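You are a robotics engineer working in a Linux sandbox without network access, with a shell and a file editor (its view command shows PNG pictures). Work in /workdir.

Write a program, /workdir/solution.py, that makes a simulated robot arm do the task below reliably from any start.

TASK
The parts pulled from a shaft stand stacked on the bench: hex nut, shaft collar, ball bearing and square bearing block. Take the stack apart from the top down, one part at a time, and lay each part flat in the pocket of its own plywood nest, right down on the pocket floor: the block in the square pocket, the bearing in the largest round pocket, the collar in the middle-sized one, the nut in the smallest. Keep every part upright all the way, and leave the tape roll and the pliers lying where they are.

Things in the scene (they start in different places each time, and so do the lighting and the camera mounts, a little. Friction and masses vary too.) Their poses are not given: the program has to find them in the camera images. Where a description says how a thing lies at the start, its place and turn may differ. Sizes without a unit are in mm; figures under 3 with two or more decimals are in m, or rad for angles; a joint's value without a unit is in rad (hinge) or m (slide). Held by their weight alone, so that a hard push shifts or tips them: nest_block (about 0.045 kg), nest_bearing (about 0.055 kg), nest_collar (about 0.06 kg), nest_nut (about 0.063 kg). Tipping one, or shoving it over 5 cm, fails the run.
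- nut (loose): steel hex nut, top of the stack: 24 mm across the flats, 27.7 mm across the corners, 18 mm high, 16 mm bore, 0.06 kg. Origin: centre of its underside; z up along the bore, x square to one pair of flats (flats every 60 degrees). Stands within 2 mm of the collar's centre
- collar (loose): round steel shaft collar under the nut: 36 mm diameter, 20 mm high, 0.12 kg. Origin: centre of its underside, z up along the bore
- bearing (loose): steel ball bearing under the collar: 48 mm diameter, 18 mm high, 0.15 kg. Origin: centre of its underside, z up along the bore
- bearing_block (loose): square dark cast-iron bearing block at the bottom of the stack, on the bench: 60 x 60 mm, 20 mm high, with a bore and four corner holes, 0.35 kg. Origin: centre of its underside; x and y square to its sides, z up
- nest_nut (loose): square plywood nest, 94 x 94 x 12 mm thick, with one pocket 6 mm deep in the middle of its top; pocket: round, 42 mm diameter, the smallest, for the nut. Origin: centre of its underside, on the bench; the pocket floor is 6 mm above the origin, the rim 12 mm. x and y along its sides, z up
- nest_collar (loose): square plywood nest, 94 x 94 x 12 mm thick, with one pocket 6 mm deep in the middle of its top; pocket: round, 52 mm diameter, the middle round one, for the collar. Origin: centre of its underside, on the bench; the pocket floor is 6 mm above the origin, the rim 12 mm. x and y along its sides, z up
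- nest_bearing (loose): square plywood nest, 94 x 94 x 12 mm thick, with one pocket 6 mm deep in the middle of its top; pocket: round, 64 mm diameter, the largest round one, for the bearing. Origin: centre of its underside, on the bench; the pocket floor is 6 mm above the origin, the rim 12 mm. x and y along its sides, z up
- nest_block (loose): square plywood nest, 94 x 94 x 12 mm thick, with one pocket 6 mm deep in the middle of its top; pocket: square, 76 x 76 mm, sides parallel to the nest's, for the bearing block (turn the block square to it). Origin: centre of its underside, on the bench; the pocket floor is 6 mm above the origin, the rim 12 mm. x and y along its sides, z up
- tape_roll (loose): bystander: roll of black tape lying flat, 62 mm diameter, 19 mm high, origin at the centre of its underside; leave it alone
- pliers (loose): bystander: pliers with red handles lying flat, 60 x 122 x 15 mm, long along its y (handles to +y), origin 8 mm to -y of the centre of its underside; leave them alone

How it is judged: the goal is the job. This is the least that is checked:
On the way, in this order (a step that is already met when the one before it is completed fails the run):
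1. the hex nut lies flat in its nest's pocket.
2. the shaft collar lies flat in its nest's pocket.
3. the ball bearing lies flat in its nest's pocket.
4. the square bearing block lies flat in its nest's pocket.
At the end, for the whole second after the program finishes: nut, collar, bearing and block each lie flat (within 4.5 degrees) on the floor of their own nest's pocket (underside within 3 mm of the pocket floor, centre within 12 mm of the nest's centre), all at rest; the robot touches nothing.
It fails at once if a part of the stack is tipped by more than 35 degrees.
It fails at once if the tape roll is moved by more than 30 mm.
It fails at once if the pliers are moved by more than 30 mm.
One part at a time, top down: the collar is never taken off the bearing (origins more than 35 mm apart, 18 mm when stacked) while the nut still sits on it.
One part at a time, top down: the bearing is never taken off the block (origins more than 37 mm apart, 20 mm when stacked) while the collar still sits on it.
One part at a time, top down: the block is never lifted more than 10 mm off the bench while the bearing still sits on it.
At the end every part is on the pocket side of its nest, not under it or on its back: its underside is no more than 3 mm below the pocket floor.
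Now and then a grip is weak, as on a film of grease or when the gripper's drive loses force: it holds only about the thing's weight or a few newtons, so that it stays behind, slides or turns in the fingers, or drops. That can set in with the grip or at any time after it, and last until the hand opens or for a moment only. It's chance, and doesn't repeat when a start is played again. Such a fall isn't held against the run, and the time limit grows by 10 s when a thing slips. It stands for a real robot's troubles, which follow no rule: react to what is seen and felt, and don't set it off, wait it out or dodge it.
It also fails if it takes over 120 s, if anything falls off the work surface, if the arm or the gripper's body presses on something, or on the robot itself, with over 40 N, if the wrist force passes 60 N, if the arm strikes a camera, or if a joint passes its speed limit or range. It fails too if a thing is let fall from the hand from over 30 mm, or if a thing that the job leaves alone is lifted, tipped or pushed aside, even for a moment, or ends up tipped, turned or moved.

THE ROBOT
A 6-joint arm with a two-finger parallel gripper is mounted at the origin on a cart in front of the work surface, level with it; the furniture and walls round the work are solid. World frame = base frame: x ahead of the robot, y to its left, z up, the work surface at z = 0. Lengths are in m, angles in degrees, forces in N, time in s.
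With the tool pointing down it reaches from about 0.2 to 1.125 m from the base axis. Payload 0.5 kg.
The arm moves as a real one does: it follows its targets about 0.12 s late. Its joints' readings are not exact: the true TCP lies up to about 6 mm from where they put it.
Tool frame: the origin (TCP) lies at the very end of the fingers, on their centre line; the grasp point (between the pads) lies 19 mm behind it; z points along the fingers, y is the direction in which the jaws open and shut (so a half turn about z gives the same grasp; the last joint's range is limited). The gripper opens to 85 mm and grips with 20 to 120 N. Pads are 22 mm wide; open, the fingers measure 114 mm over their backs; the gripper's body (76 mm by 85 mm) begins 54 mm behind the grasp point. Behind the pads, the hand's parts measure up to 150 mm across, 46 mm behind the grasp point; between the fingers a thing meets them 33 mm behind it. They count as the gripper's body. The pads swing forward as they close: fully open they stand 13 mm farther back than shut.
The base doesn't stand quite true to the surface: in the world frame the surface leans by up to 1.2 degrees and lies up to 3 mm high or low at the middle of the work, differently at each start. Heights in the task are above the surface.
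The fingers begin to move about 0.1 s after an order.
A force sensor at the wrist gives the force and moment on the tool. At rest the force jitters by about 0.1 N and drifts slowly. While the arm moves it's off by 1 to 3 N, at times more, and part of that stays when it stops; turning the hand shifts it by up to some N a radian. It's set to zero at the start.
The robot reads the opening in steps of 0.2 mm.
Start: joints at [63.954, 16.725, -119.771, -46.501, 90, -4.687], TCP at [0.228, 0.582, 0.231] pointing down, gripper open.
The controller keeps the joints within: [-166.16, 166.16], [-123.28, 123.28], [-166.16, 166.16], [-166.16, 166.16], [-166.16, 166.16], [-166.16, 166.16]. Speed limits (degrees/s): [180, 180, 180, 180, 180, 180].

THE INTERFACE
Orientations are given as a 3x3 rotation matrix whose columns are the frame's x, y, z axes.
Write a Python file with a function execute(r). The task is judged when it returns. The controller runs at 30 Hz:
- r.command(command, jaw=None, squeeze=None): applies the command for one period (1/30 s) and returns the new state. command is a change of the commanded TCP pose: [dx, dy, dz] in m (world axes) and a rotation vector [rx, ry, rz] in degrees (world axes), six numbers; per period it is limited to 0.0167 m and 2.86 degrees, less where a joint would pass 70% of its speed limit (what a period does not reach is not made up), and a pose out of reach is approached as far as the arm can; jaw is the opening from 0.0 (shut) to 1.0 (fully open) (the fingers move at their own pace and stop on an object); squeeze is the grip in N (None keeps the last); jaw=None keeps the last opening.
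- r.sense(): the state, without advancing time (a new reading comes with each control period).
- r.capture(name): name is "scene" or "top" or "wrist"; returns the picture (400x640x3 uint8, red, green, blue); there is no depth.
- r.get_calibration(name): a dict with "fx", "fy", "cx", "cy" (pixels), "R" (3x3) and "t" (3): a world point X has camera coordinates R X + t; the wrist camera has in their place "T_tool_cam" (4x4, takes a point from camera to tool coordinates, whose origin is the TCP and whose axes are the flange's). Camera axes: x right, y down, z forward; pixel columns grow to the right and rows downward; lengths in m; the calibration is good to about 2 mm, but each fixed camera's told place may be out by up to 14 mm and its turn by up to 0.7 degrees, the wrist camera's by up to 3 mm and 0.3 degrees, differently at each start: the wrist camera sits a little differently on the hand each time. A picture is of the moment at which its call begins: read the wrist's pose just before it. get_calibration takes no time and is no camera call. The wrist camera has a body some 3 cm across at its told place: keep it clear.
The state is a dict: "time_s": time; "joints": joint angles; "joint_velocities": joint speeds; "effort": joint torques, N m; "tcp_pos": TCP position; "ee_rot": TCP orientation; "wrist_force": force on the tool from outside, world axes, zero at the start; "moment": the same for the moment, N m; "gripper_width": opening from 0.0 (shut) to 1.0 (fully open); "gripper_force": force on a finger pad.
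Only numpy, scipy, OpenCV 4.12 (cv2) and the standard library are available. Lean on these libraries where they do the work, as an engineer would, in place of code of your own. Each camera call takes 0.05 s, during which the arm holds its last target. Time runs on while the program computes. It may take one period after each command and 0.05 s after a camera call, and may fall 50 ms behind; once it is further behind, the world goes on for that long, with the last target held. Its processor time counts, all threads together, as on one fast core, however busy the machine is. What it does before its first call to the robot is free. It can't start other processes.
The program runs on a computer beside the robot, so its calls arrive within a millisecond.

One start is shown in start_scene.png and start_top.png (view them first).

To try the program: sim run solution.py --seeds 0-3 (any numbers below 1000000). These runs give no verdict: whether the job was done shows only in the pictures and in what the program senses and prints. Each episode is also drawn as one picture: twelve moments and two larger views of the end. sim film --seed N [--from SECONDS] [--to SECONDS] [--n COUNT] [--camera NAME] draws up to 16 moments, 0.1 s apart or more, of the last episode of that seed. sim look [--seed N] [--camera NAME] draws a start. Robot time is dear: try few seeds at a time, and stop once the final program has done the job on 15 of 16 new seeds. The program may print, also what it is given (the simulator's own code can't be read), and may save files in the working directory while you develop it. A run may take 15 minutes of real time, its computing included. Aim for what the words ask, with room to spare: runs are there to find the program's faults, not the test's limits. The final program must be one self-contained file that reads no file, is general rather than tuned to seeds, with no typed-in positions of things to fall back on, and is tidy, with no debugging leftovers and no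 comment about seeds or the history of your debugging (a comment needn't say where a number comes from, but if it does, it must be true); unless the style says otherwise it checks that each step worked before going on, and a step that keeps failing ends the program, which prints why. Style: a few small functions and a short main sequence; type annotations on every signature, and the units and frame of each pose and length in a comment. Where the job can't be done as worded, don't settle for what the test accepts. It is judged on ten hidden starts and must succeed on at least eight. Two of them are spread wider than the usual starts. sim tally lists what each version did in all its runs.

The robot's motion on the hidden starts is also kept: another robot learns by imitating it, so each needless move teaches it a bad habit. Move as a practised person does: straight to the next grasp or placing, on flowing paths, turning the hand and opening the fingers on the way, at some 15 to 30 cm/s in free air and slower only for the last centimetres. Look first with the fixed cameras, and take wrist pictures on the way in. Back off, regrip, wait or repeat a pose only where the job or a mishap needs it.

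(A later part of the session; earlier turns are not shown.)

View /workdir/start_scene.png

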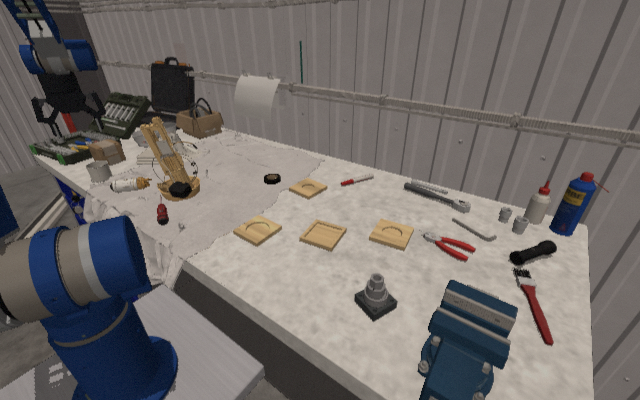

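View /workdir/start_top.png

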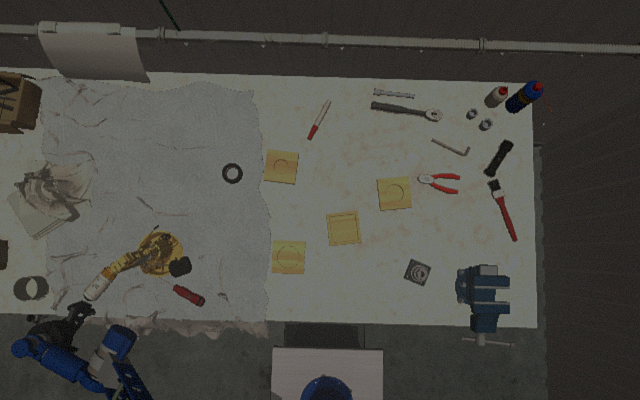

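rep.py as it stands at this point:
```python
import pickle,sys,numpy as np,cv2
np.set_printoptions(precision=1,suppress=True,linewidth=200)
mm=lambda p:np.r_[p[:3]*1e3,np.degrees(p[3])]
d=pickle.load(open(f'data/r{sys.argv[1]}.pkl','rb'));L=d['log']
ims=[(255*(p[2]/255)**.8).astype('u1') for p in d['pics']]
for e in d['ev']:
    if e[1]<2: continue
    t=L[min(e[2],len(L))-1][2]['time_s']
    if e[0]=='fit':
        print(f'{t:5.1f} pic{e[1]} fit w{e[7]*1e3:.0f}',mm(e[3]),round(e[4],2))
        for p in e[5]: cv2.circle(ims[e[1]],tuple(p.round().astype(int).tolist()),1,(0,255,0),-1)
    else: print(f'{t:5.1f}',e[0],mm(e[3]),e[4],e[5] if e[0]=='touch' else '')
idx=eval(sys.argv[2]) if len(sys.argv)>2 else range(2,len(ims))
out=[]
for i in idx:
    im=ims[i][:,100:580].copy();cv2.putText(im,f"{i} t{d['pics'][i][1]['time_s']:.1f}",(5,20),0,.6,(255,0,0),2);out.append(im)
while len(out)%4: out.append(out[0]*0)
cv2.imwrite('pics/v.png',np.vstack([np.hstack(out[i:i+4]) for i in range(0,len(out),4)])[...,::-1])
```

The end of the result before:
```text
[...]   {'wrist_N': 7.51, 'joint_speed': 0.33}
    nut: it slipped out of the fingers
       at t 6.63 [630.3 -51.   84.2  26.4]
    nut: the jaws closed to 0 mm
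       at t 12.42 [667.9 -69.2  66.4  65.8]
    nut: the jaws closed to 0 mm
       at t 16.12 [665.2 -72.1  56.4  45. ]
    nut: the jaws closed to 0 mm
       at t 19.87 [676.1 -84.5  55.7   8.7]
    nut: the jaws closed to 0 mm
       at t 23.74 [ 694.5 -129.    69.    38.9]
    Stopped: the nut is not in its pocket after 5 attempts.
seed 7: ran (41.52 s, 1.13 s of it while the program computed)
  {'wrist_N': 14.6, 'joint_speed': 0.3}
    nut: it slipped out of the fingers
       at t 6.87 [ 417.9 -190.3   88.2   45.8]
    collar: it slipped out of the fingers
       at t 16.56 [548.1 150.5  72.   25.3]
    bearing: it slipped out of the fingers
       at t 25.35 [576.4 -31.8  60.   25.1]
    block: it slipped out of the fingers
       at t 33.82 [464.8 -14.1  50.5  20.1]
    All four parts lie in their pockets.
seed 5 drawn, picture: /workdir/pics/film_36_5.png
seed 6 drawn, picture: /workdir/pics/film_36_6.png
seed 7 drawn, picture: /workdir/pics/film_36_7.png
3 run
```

```bash
cd /workdir; python3 rep.py 6; cp pics/v.png pics/v2.png; python3 rep.py 5 "range(4,28)"
```

View /workdir/pics/v2.png

View /workdir/pics/v.png

```text
  4.0 pic2 fit w60 [657.7 -79.7   0.1  -9.6] 0.96
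  4.0 pic2 fit w24 [661.1 -80.8  58.1  -4.3] 0.75
  5.0 pic3 fit w60 [657.3 -80.   -1.6  -9.5] 0.87
  5.0 pic3 fit w24 [660.7 -80.8  56.4  -3.6] 0.84
  5.6 touch [660.8 -80.6  67.3  26.4] False None
  6.6 recover [630.3 -51.   84.2  26.4] nut 
  7.4 pic4 fit w24 [664.7 -68.   60.1   8.7] 0.39
  8.8 pic5 fit w24 [665.9 -74.   48.6  17.9] 0.47
 10.5 pic6 fit w60 [657.6 -80.2  -1.4  -9.5] 0.89
 10.5 pic6 fit w24 [667.8 -70.   56.6  35.8] 0.46
 11.4 touch [667.7 -73.6  65.   65.2] False None
 12.4 recover [667.9 -69.2  66.4  65.8] nut 
 13.0 pic7 fit w24 [663.6 -72.5  45.4  45.8] 0.41
 14.0 pic8 fit w24 [665.6 -73.   47.4  74.9] 0.46
 15.1 touch [663.8 -71.6  55.7  45.3] False None
 16.1 recover [665.2 -72.1  56.4  45. ] nut 
 16.8 pic9 fit w24 [673.1 -83.3  45.3  -7.1] 0.42
 18.1 pic10 fit w24 [675.1 -84.8  45.4  38.7] 0.4
 18.9 touch [673.9 -83.8  54.3   9.1] False None
 19.9 recover [676.1 -84.5  55.7   8.7] nut 
 20.5 pic11 fit w24 [ 691.7 -126.1   59.5    6.2] 0.44
 22.1 pic12 fit w24 [ 694.9 -129.7   59.6    8.9] 0.44
 22.7 touch [ 694.3 -129.    68.9   38.9] False None
 23.7 recover [ 694.5 -129.    69.    38.9] nut 
 24.3 pic13 fit w24 [671.  -79.7  35.4  22.8] 0.45
  3.8 pic2 fit w60 [604.9 -27.1  11.   17.3] 0.9
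  3.8 pic2 fit w24 [606.8 -32.5  69.   71.3] 0.64
  5.0 pic3 fit w60 [601.2 -29.6  -2.4  17.2] 0.83
  5.0 pic3 fit w24 [603.6 -34.7  55.6  77.3] 0.8
  5.6 touch [605.9 -34.2  67.4  47.2] False None
  8.1 pic4 fit w94 [474.9 322.6   1.7 -15.6] 0.67
  8.5 recover [478.8 324.8  38.4  47.3] nut 
  9.3 pic5 fit w24 [476.9 329.4   8.2   2.7] 0.79
  9.3 pic5 fit w94 [475.3 323.1   0.4 -15.6] 0.97
  9.3 pic5 fit w24 [476.6 328.9   6.5   2.8] 0.87
 11.6 pic6 fit w60 [601.1 -30.   -3.3  17.3] 0.79
 11.6 pic6 fit w36 [602.9 -33.4  34.5  17.3] 0.83
 12.2 touch [601.6 -33.2  42.8  47.3] False None
 14.0 pic7 fit w94 [443.7  66.   -0.4  -9.1] 0.6
 14.2 recover [452.1  69.4  62.6  47.2] collar 
 15.0 pic8 fit w36 [444.1  65.3   0.4   0. ] 0.92
 15.0 pic8 fit w94 [443.6  65.9  -1.8  -9.2] 0.95
 15.0 pic8 fit w36 [444.9  66.4   4.1   0. ] 0.91
 16.4 pic9 fit w60 [601.  -30.   -3.5  17.3] 0.93
 16.4 pic9 fit w48 [602.8 -32.   16.4  17.3] 0.71
 17.1 touch [601.6 -31.8  23.1  47.2] False None
 18.7 recover [620.8 142.3  73.7  47.1] bearing 
 19.6 pic10 fit w48 [633.2 137.6  -3.8  -0. ] 0.76
 20.2 pic11 fit w48 [632.8 137.5  -3.9   0. ] 0.88
 21.2 touch [631.4 137.6   2.7  47.1] False None
 22.8 pic12 fit w94 [623.  263.3  -0.6  11.8] 0.6
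 24.0 touch [622.2 263.8  11.5  47.1] True bearing
 24.6 pic13 fit w94 [623.1 263.4  -0.3  11.8] 0.63
 24.6 pic13 fit w48 [623.3 264.5   5.6 137.1] 0.87
 26.2 pic14 fit w60 [600.6 -29.8  -3.7  17.2] 0.95
 27.0 touch [598.4 -30.3   0.1  17.2] False None
 28.6 recover [ 561.  -149.5   63.5    0.1] block 
 29.4 pic15 fit w60 [ 561.  -137.1   12.1    2. ] 0.55
 30.4 pic16 fit w60 [ 562.9 -140.8   11.7    1.9] 0.56
 31.2 touch [ 561.4 -138.7   15.8    2. ] False None
 32.2 recover [ 563.2 -140.6   16.6    1.9] block 
 33.1 pic17 fit w60 [ 561.6 -140.8   12.2    1.9] 0.49
 34.1 pic18 fit w60 [ 558.6 -137.3    5.     2.1] 0.54
 34.9 touch [ 558.2 -137.4    9.6    2.1] False None
 35.5 recover [ 563.9 -136.3   13.4    2.2] block 
 36.5 pic19 fit w60 [ 562.3 -162.    10.7   87. ] 0.6
 37.5 pic20 fit w60 [ 561.6 -165.4    3.1   86.7] 0.6
 38.3 touch [ 561.8 -165.     7.9   -3.3] False None
 38.9 recover [ 569.4 -167.7   13.1   -3.2] block 
 39.9 pic21 fit w60 [ 558.7 -191.7    9.8   80.2] 0.55
 40.9 pic22 fit w60 [ 553.8 -196.6   -6.1   80. ] 0.67
 41.7 touch [ 553.6 -196.1   -1.2   -9.9] False None
 43.2 pic23 fit w94 [ 517.3 -268.    -7.8  -10.6] 0.21
 44.1 touch [ 516.4 -266.9    4.8  -10.6] True block
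 44.7 pic24 fit w94 [ 517.2 -267.8   -7.8  -10.8] 0.62
 44.7 pic24 fit w60 [ 516.2 -267.1   -1.8   79. ] 0.87
Traceback (most recent call last):
  File "/workdir/rep.py", line 16, in <module>
    im=ims[i][:,100:580].copy();cv2.putText(im,f"{i} t{d['pics'][i][1]['time_s']:.1f}",(5,20),0,.6,(255,0,0),2);out.append(im)
       ~~~^^^
IndexError: list index out of range
```

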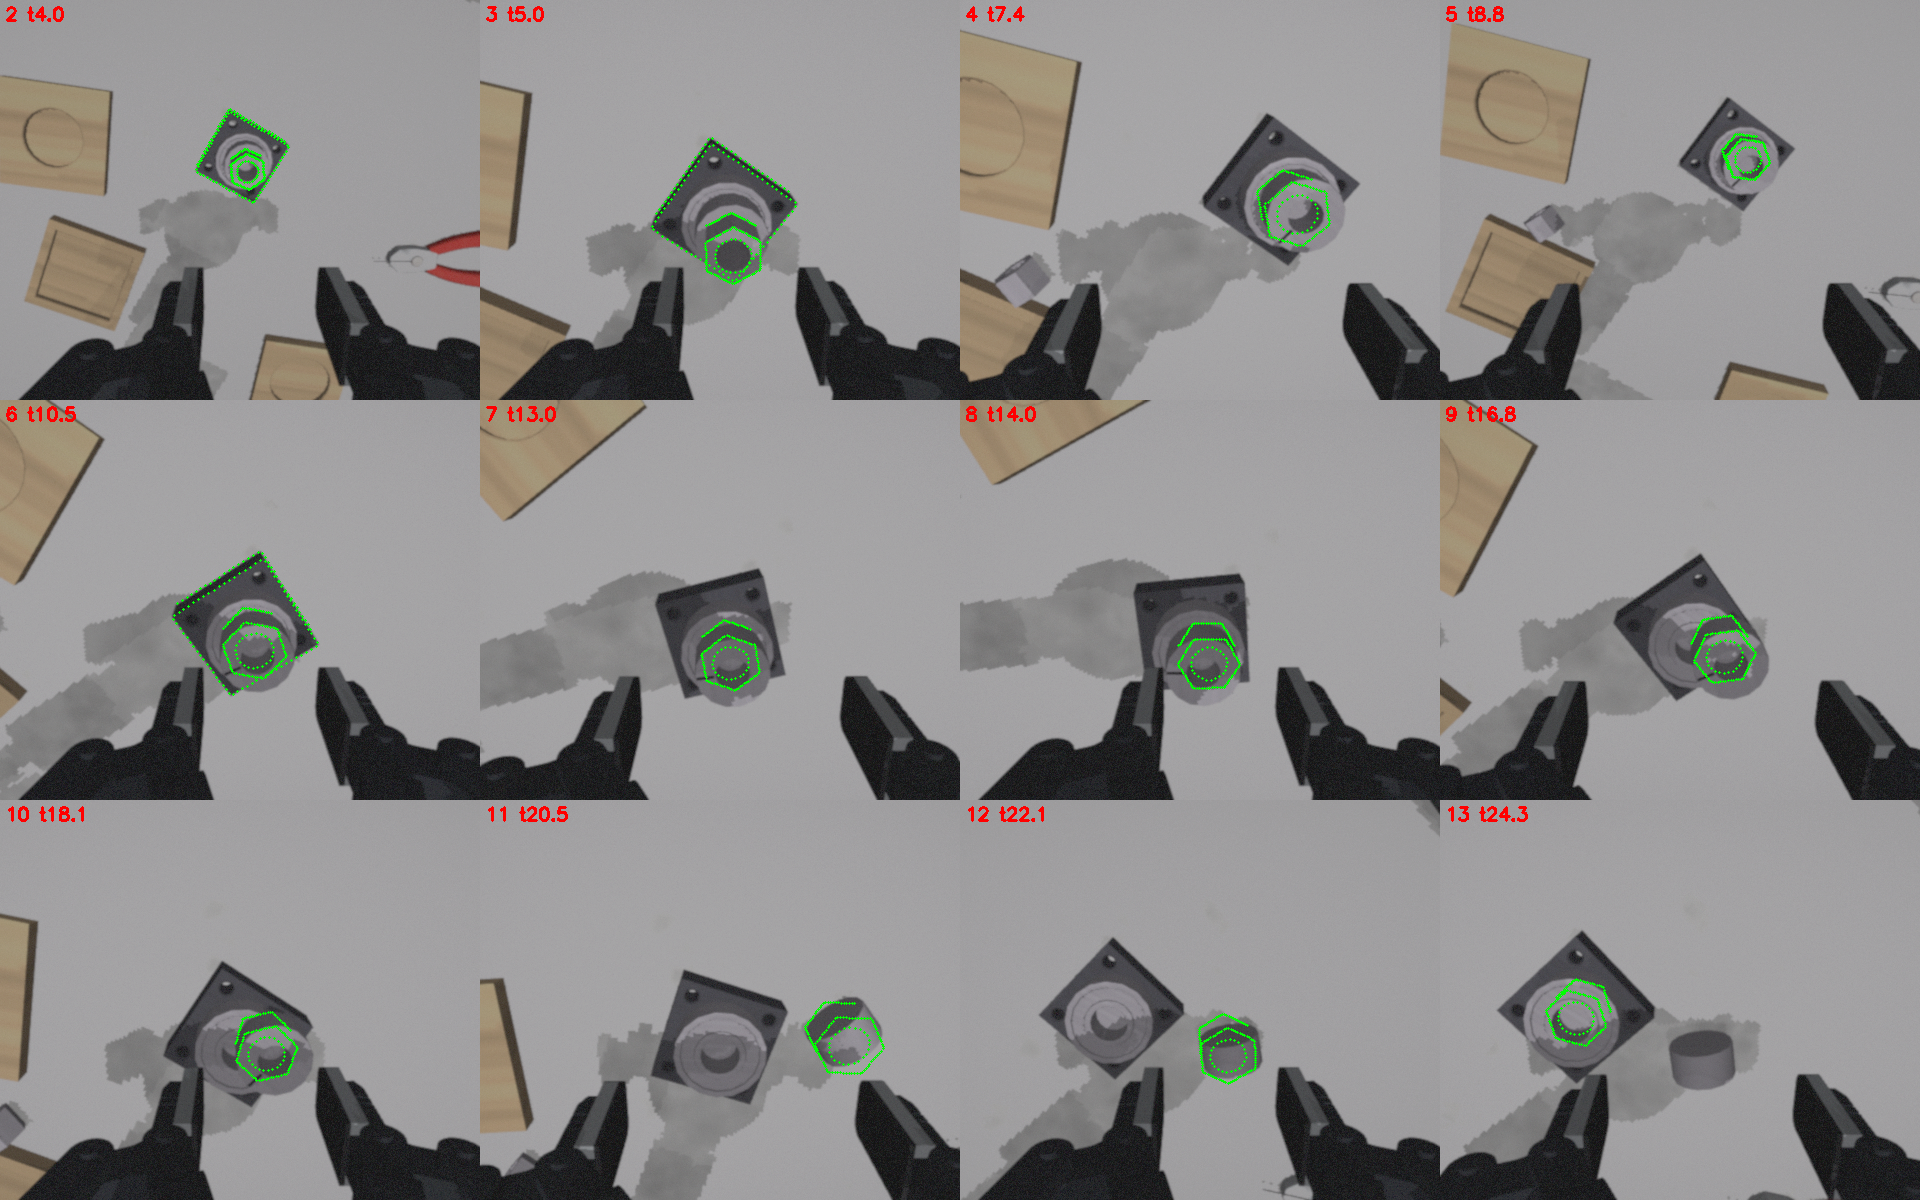

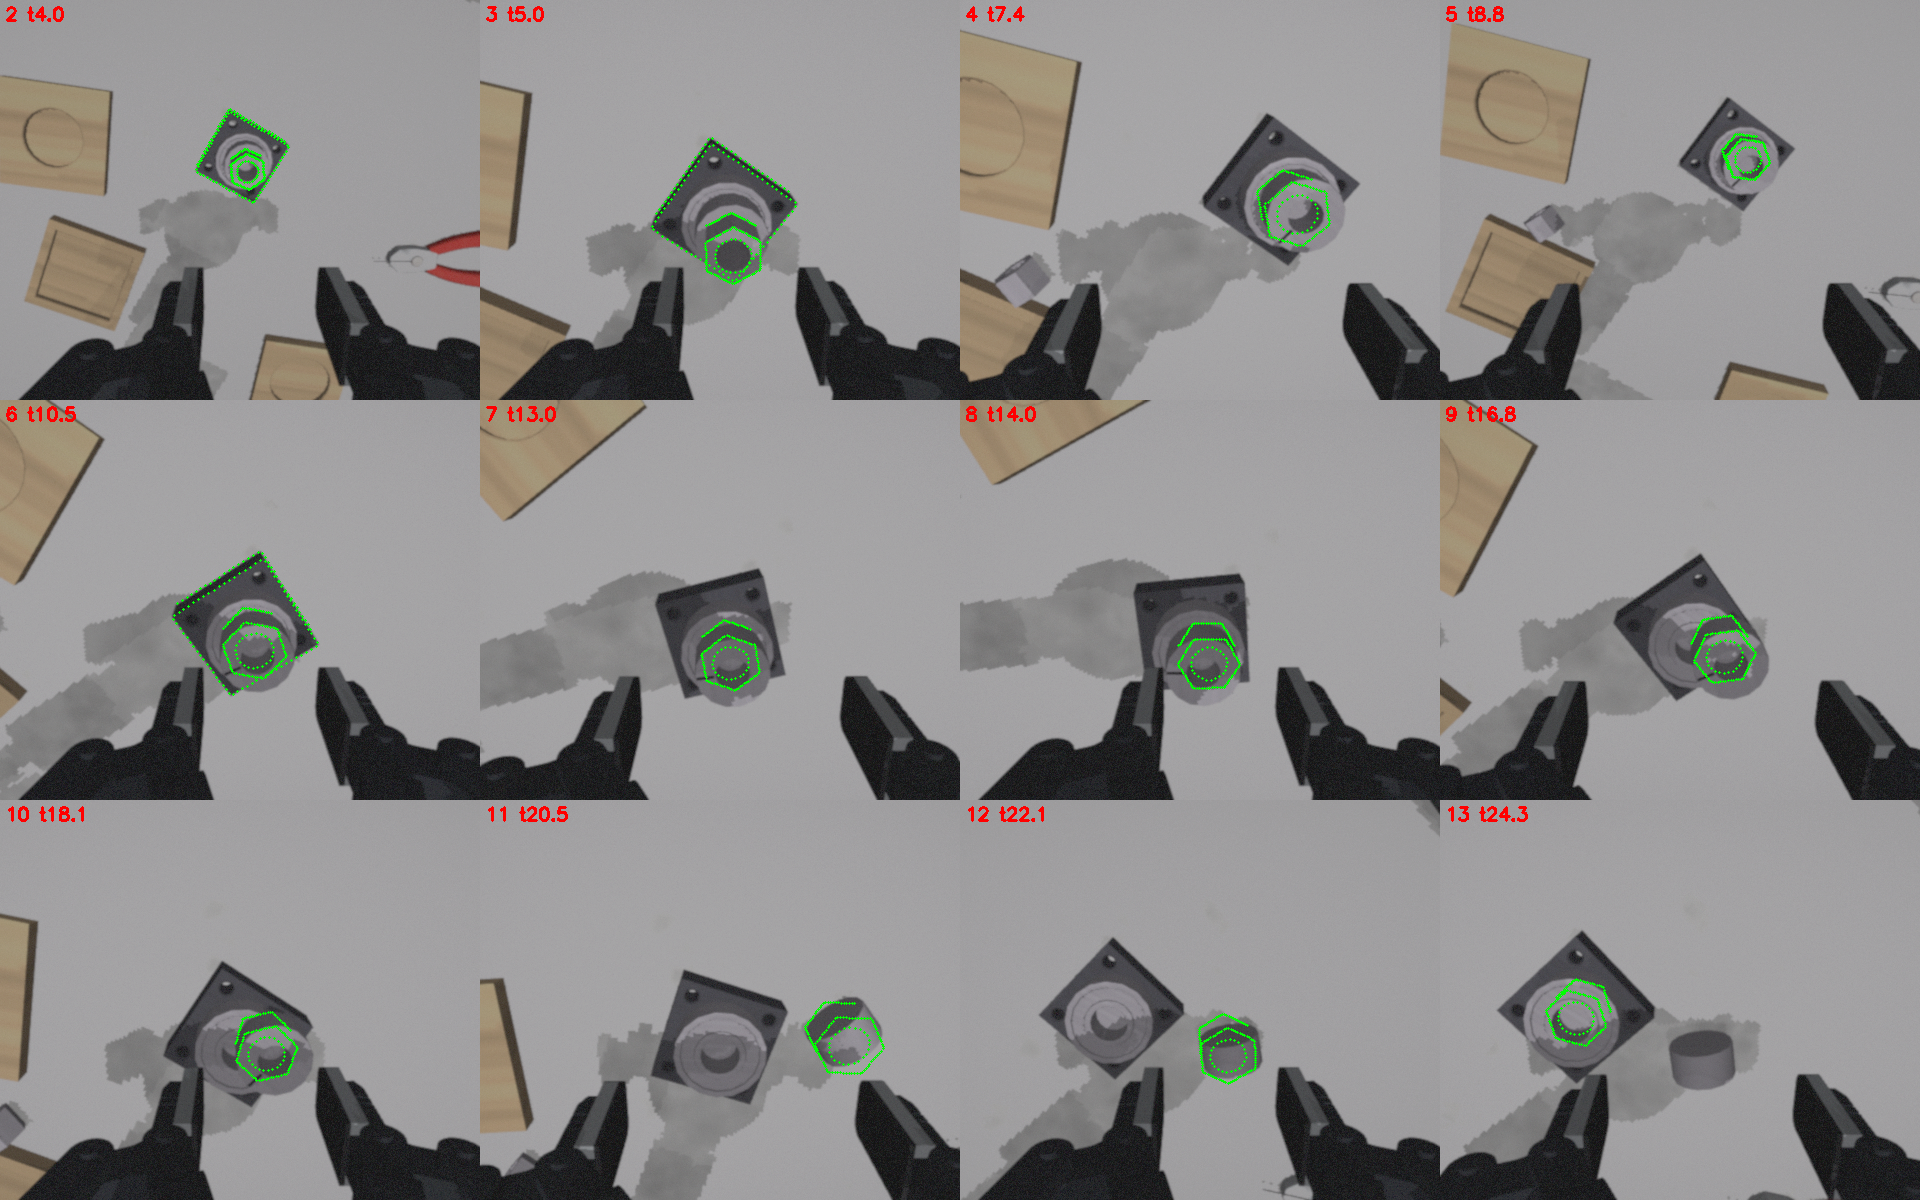

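```bash
cd /workdir; python3 rep.py 7; python3 rep.py 5 "[2,3,5,8,10,15,16,17,18,19,20,21,22,23,24]" >/dev/null
```

View /workdir/pics/v.png

```text
  3.8 pic2 fit w60 [487.4 -86.2  -0.9  21.5] 0.87
  3.8 pic2 fit w24 [489.9 -84.3  57.1  64.4] 0.57
  4.7 pic3 fit w60 [487.5 -85.6  -1.4  21.6] 0.77
  4.7 pic3 fit w24 [486.3 -87.2  56.6  75.7] 0.66
  5.5 touch [486.7 -86.4  67.5  45.4] False None
  6.9 recover [ 417.9 -190.3   88.2   45.8] nut 
  7.6 pic4 fit w24 [ 466.7 -171.7   -1.7   55.1] 0.55
  8.7 pic5 fit w24 [ 467.6 -171.8   -2.6   55.3] 0.79
  9.4 touch [ 466.9 -171.5    6.8   25.2] False None
 10.9 pic6 fit w94 [ 385.8 -229.1   -6.1   11.3] 0.73
 12.0 touch [ 385.6 -229.    11.8   25.3] True nut
 12.5 pic7 fit w94 [ 385.9 -228.8   -5.9   11.3] 0.64
 12.5 pic7 fit w24 [ 386.  -229.9    0.2  115.4] 0.85
 14.0 pic8 fit w60 [487.2 -85.7  -2.3  21.6] 0.84
 14.0 pic8 fit w36 [486.4 -86.6  35.6  21.6] 0.64
 14.7 touch [486.7 -86.1  44.3  25.3] False None
 16.6 recover [548.1 150.5  72.   25.3] collar 
 17.2 pic9 fit w36 [558.3 175.3   3.5   0. ] 0.79
 17.2 pic9 fit w94 [554.5 169.4   1.   -6.2] 0.89
 17.2 pic9 fit w36 [559.1 175.7   6.9   0. ] 0.86
 17.9 pic10 fit w36 [558.1 174.8   4.    0. ] 0.83
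 18.7 touch [556.8 174.7  12.5  25.3] False None
 19.6 pic11 fit w94 [555.4 168.1   0.7  -5.1] 0.6
 21.1 touch [555.  167.3  13.   25.3] False collar
 21.6 pic12 fit w94 [555.4 168.5   0.9  -5. ] 0.64
 21.6 pic12 fit w36 [556.5 167.9   6.7 115.3] 0.8
 23.3 pic13 fit w60 [487.3 -85.6  -2.3  21.6] 0.83
 23.3 pic13 fit w48 [485.4 -87.2  17.6  21.6] 0.75
 24.0 touch [484.4 -87.7  24.3  25.3] False None
 25.4 recover [576.4 -31.8  60.   25.1] bearing 
 26.2 pic14 fit w48 [553.3 -35.8   1.3  -0. ] 0.59
 26.9 pic15 fit w48 [553.  -35.6   0.9  -0. ] 0.57
 27.6 touch [551.6 -35.5   7.4  25.1] False None
 29.0 pic16 fit w94 [621.5  -1.   -1.1   4.6] 0.47
 30.1 touch [622.5   0.1  14.5  25.2] True bearing
 30.6 pic17 fit w94 [621.5  -1.   -1.2   4.6] 0.61
 30.6 pic17 fit w48 [623.2  -0.    4.8 115.2] 0.82
 31.7 pic18 fit w60 [487.2 -85.5  -2.4  21.6] 0.93
 32.5 touch [485.8 -85.    1.8  21.6] False None
 33.8 recover [464.8 -14.1  50.5  20.1] block 
 34.7 pic19 fit w60 [466.8 -23.9  -1.5  19.8] 0.83
 35.7 pic20 fit w60 [466.6 -23.9  -1.6  19.9] 0.94
 36.5 touch [465.7 -23.9   2.7  19.8] False None
 38.4 pic21 fit w94 [409.2 165.    1.3  17.5] 0.47
 39.5 touch [409.7 165.3  12.   17.5] True block
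 40.1 pic22 fit w94 [408.7 165.1  -0.4  17.8] 0.6
 40.1 pic22 fit w60 [410.4 165.4   5.9 107.6] 0.95
```

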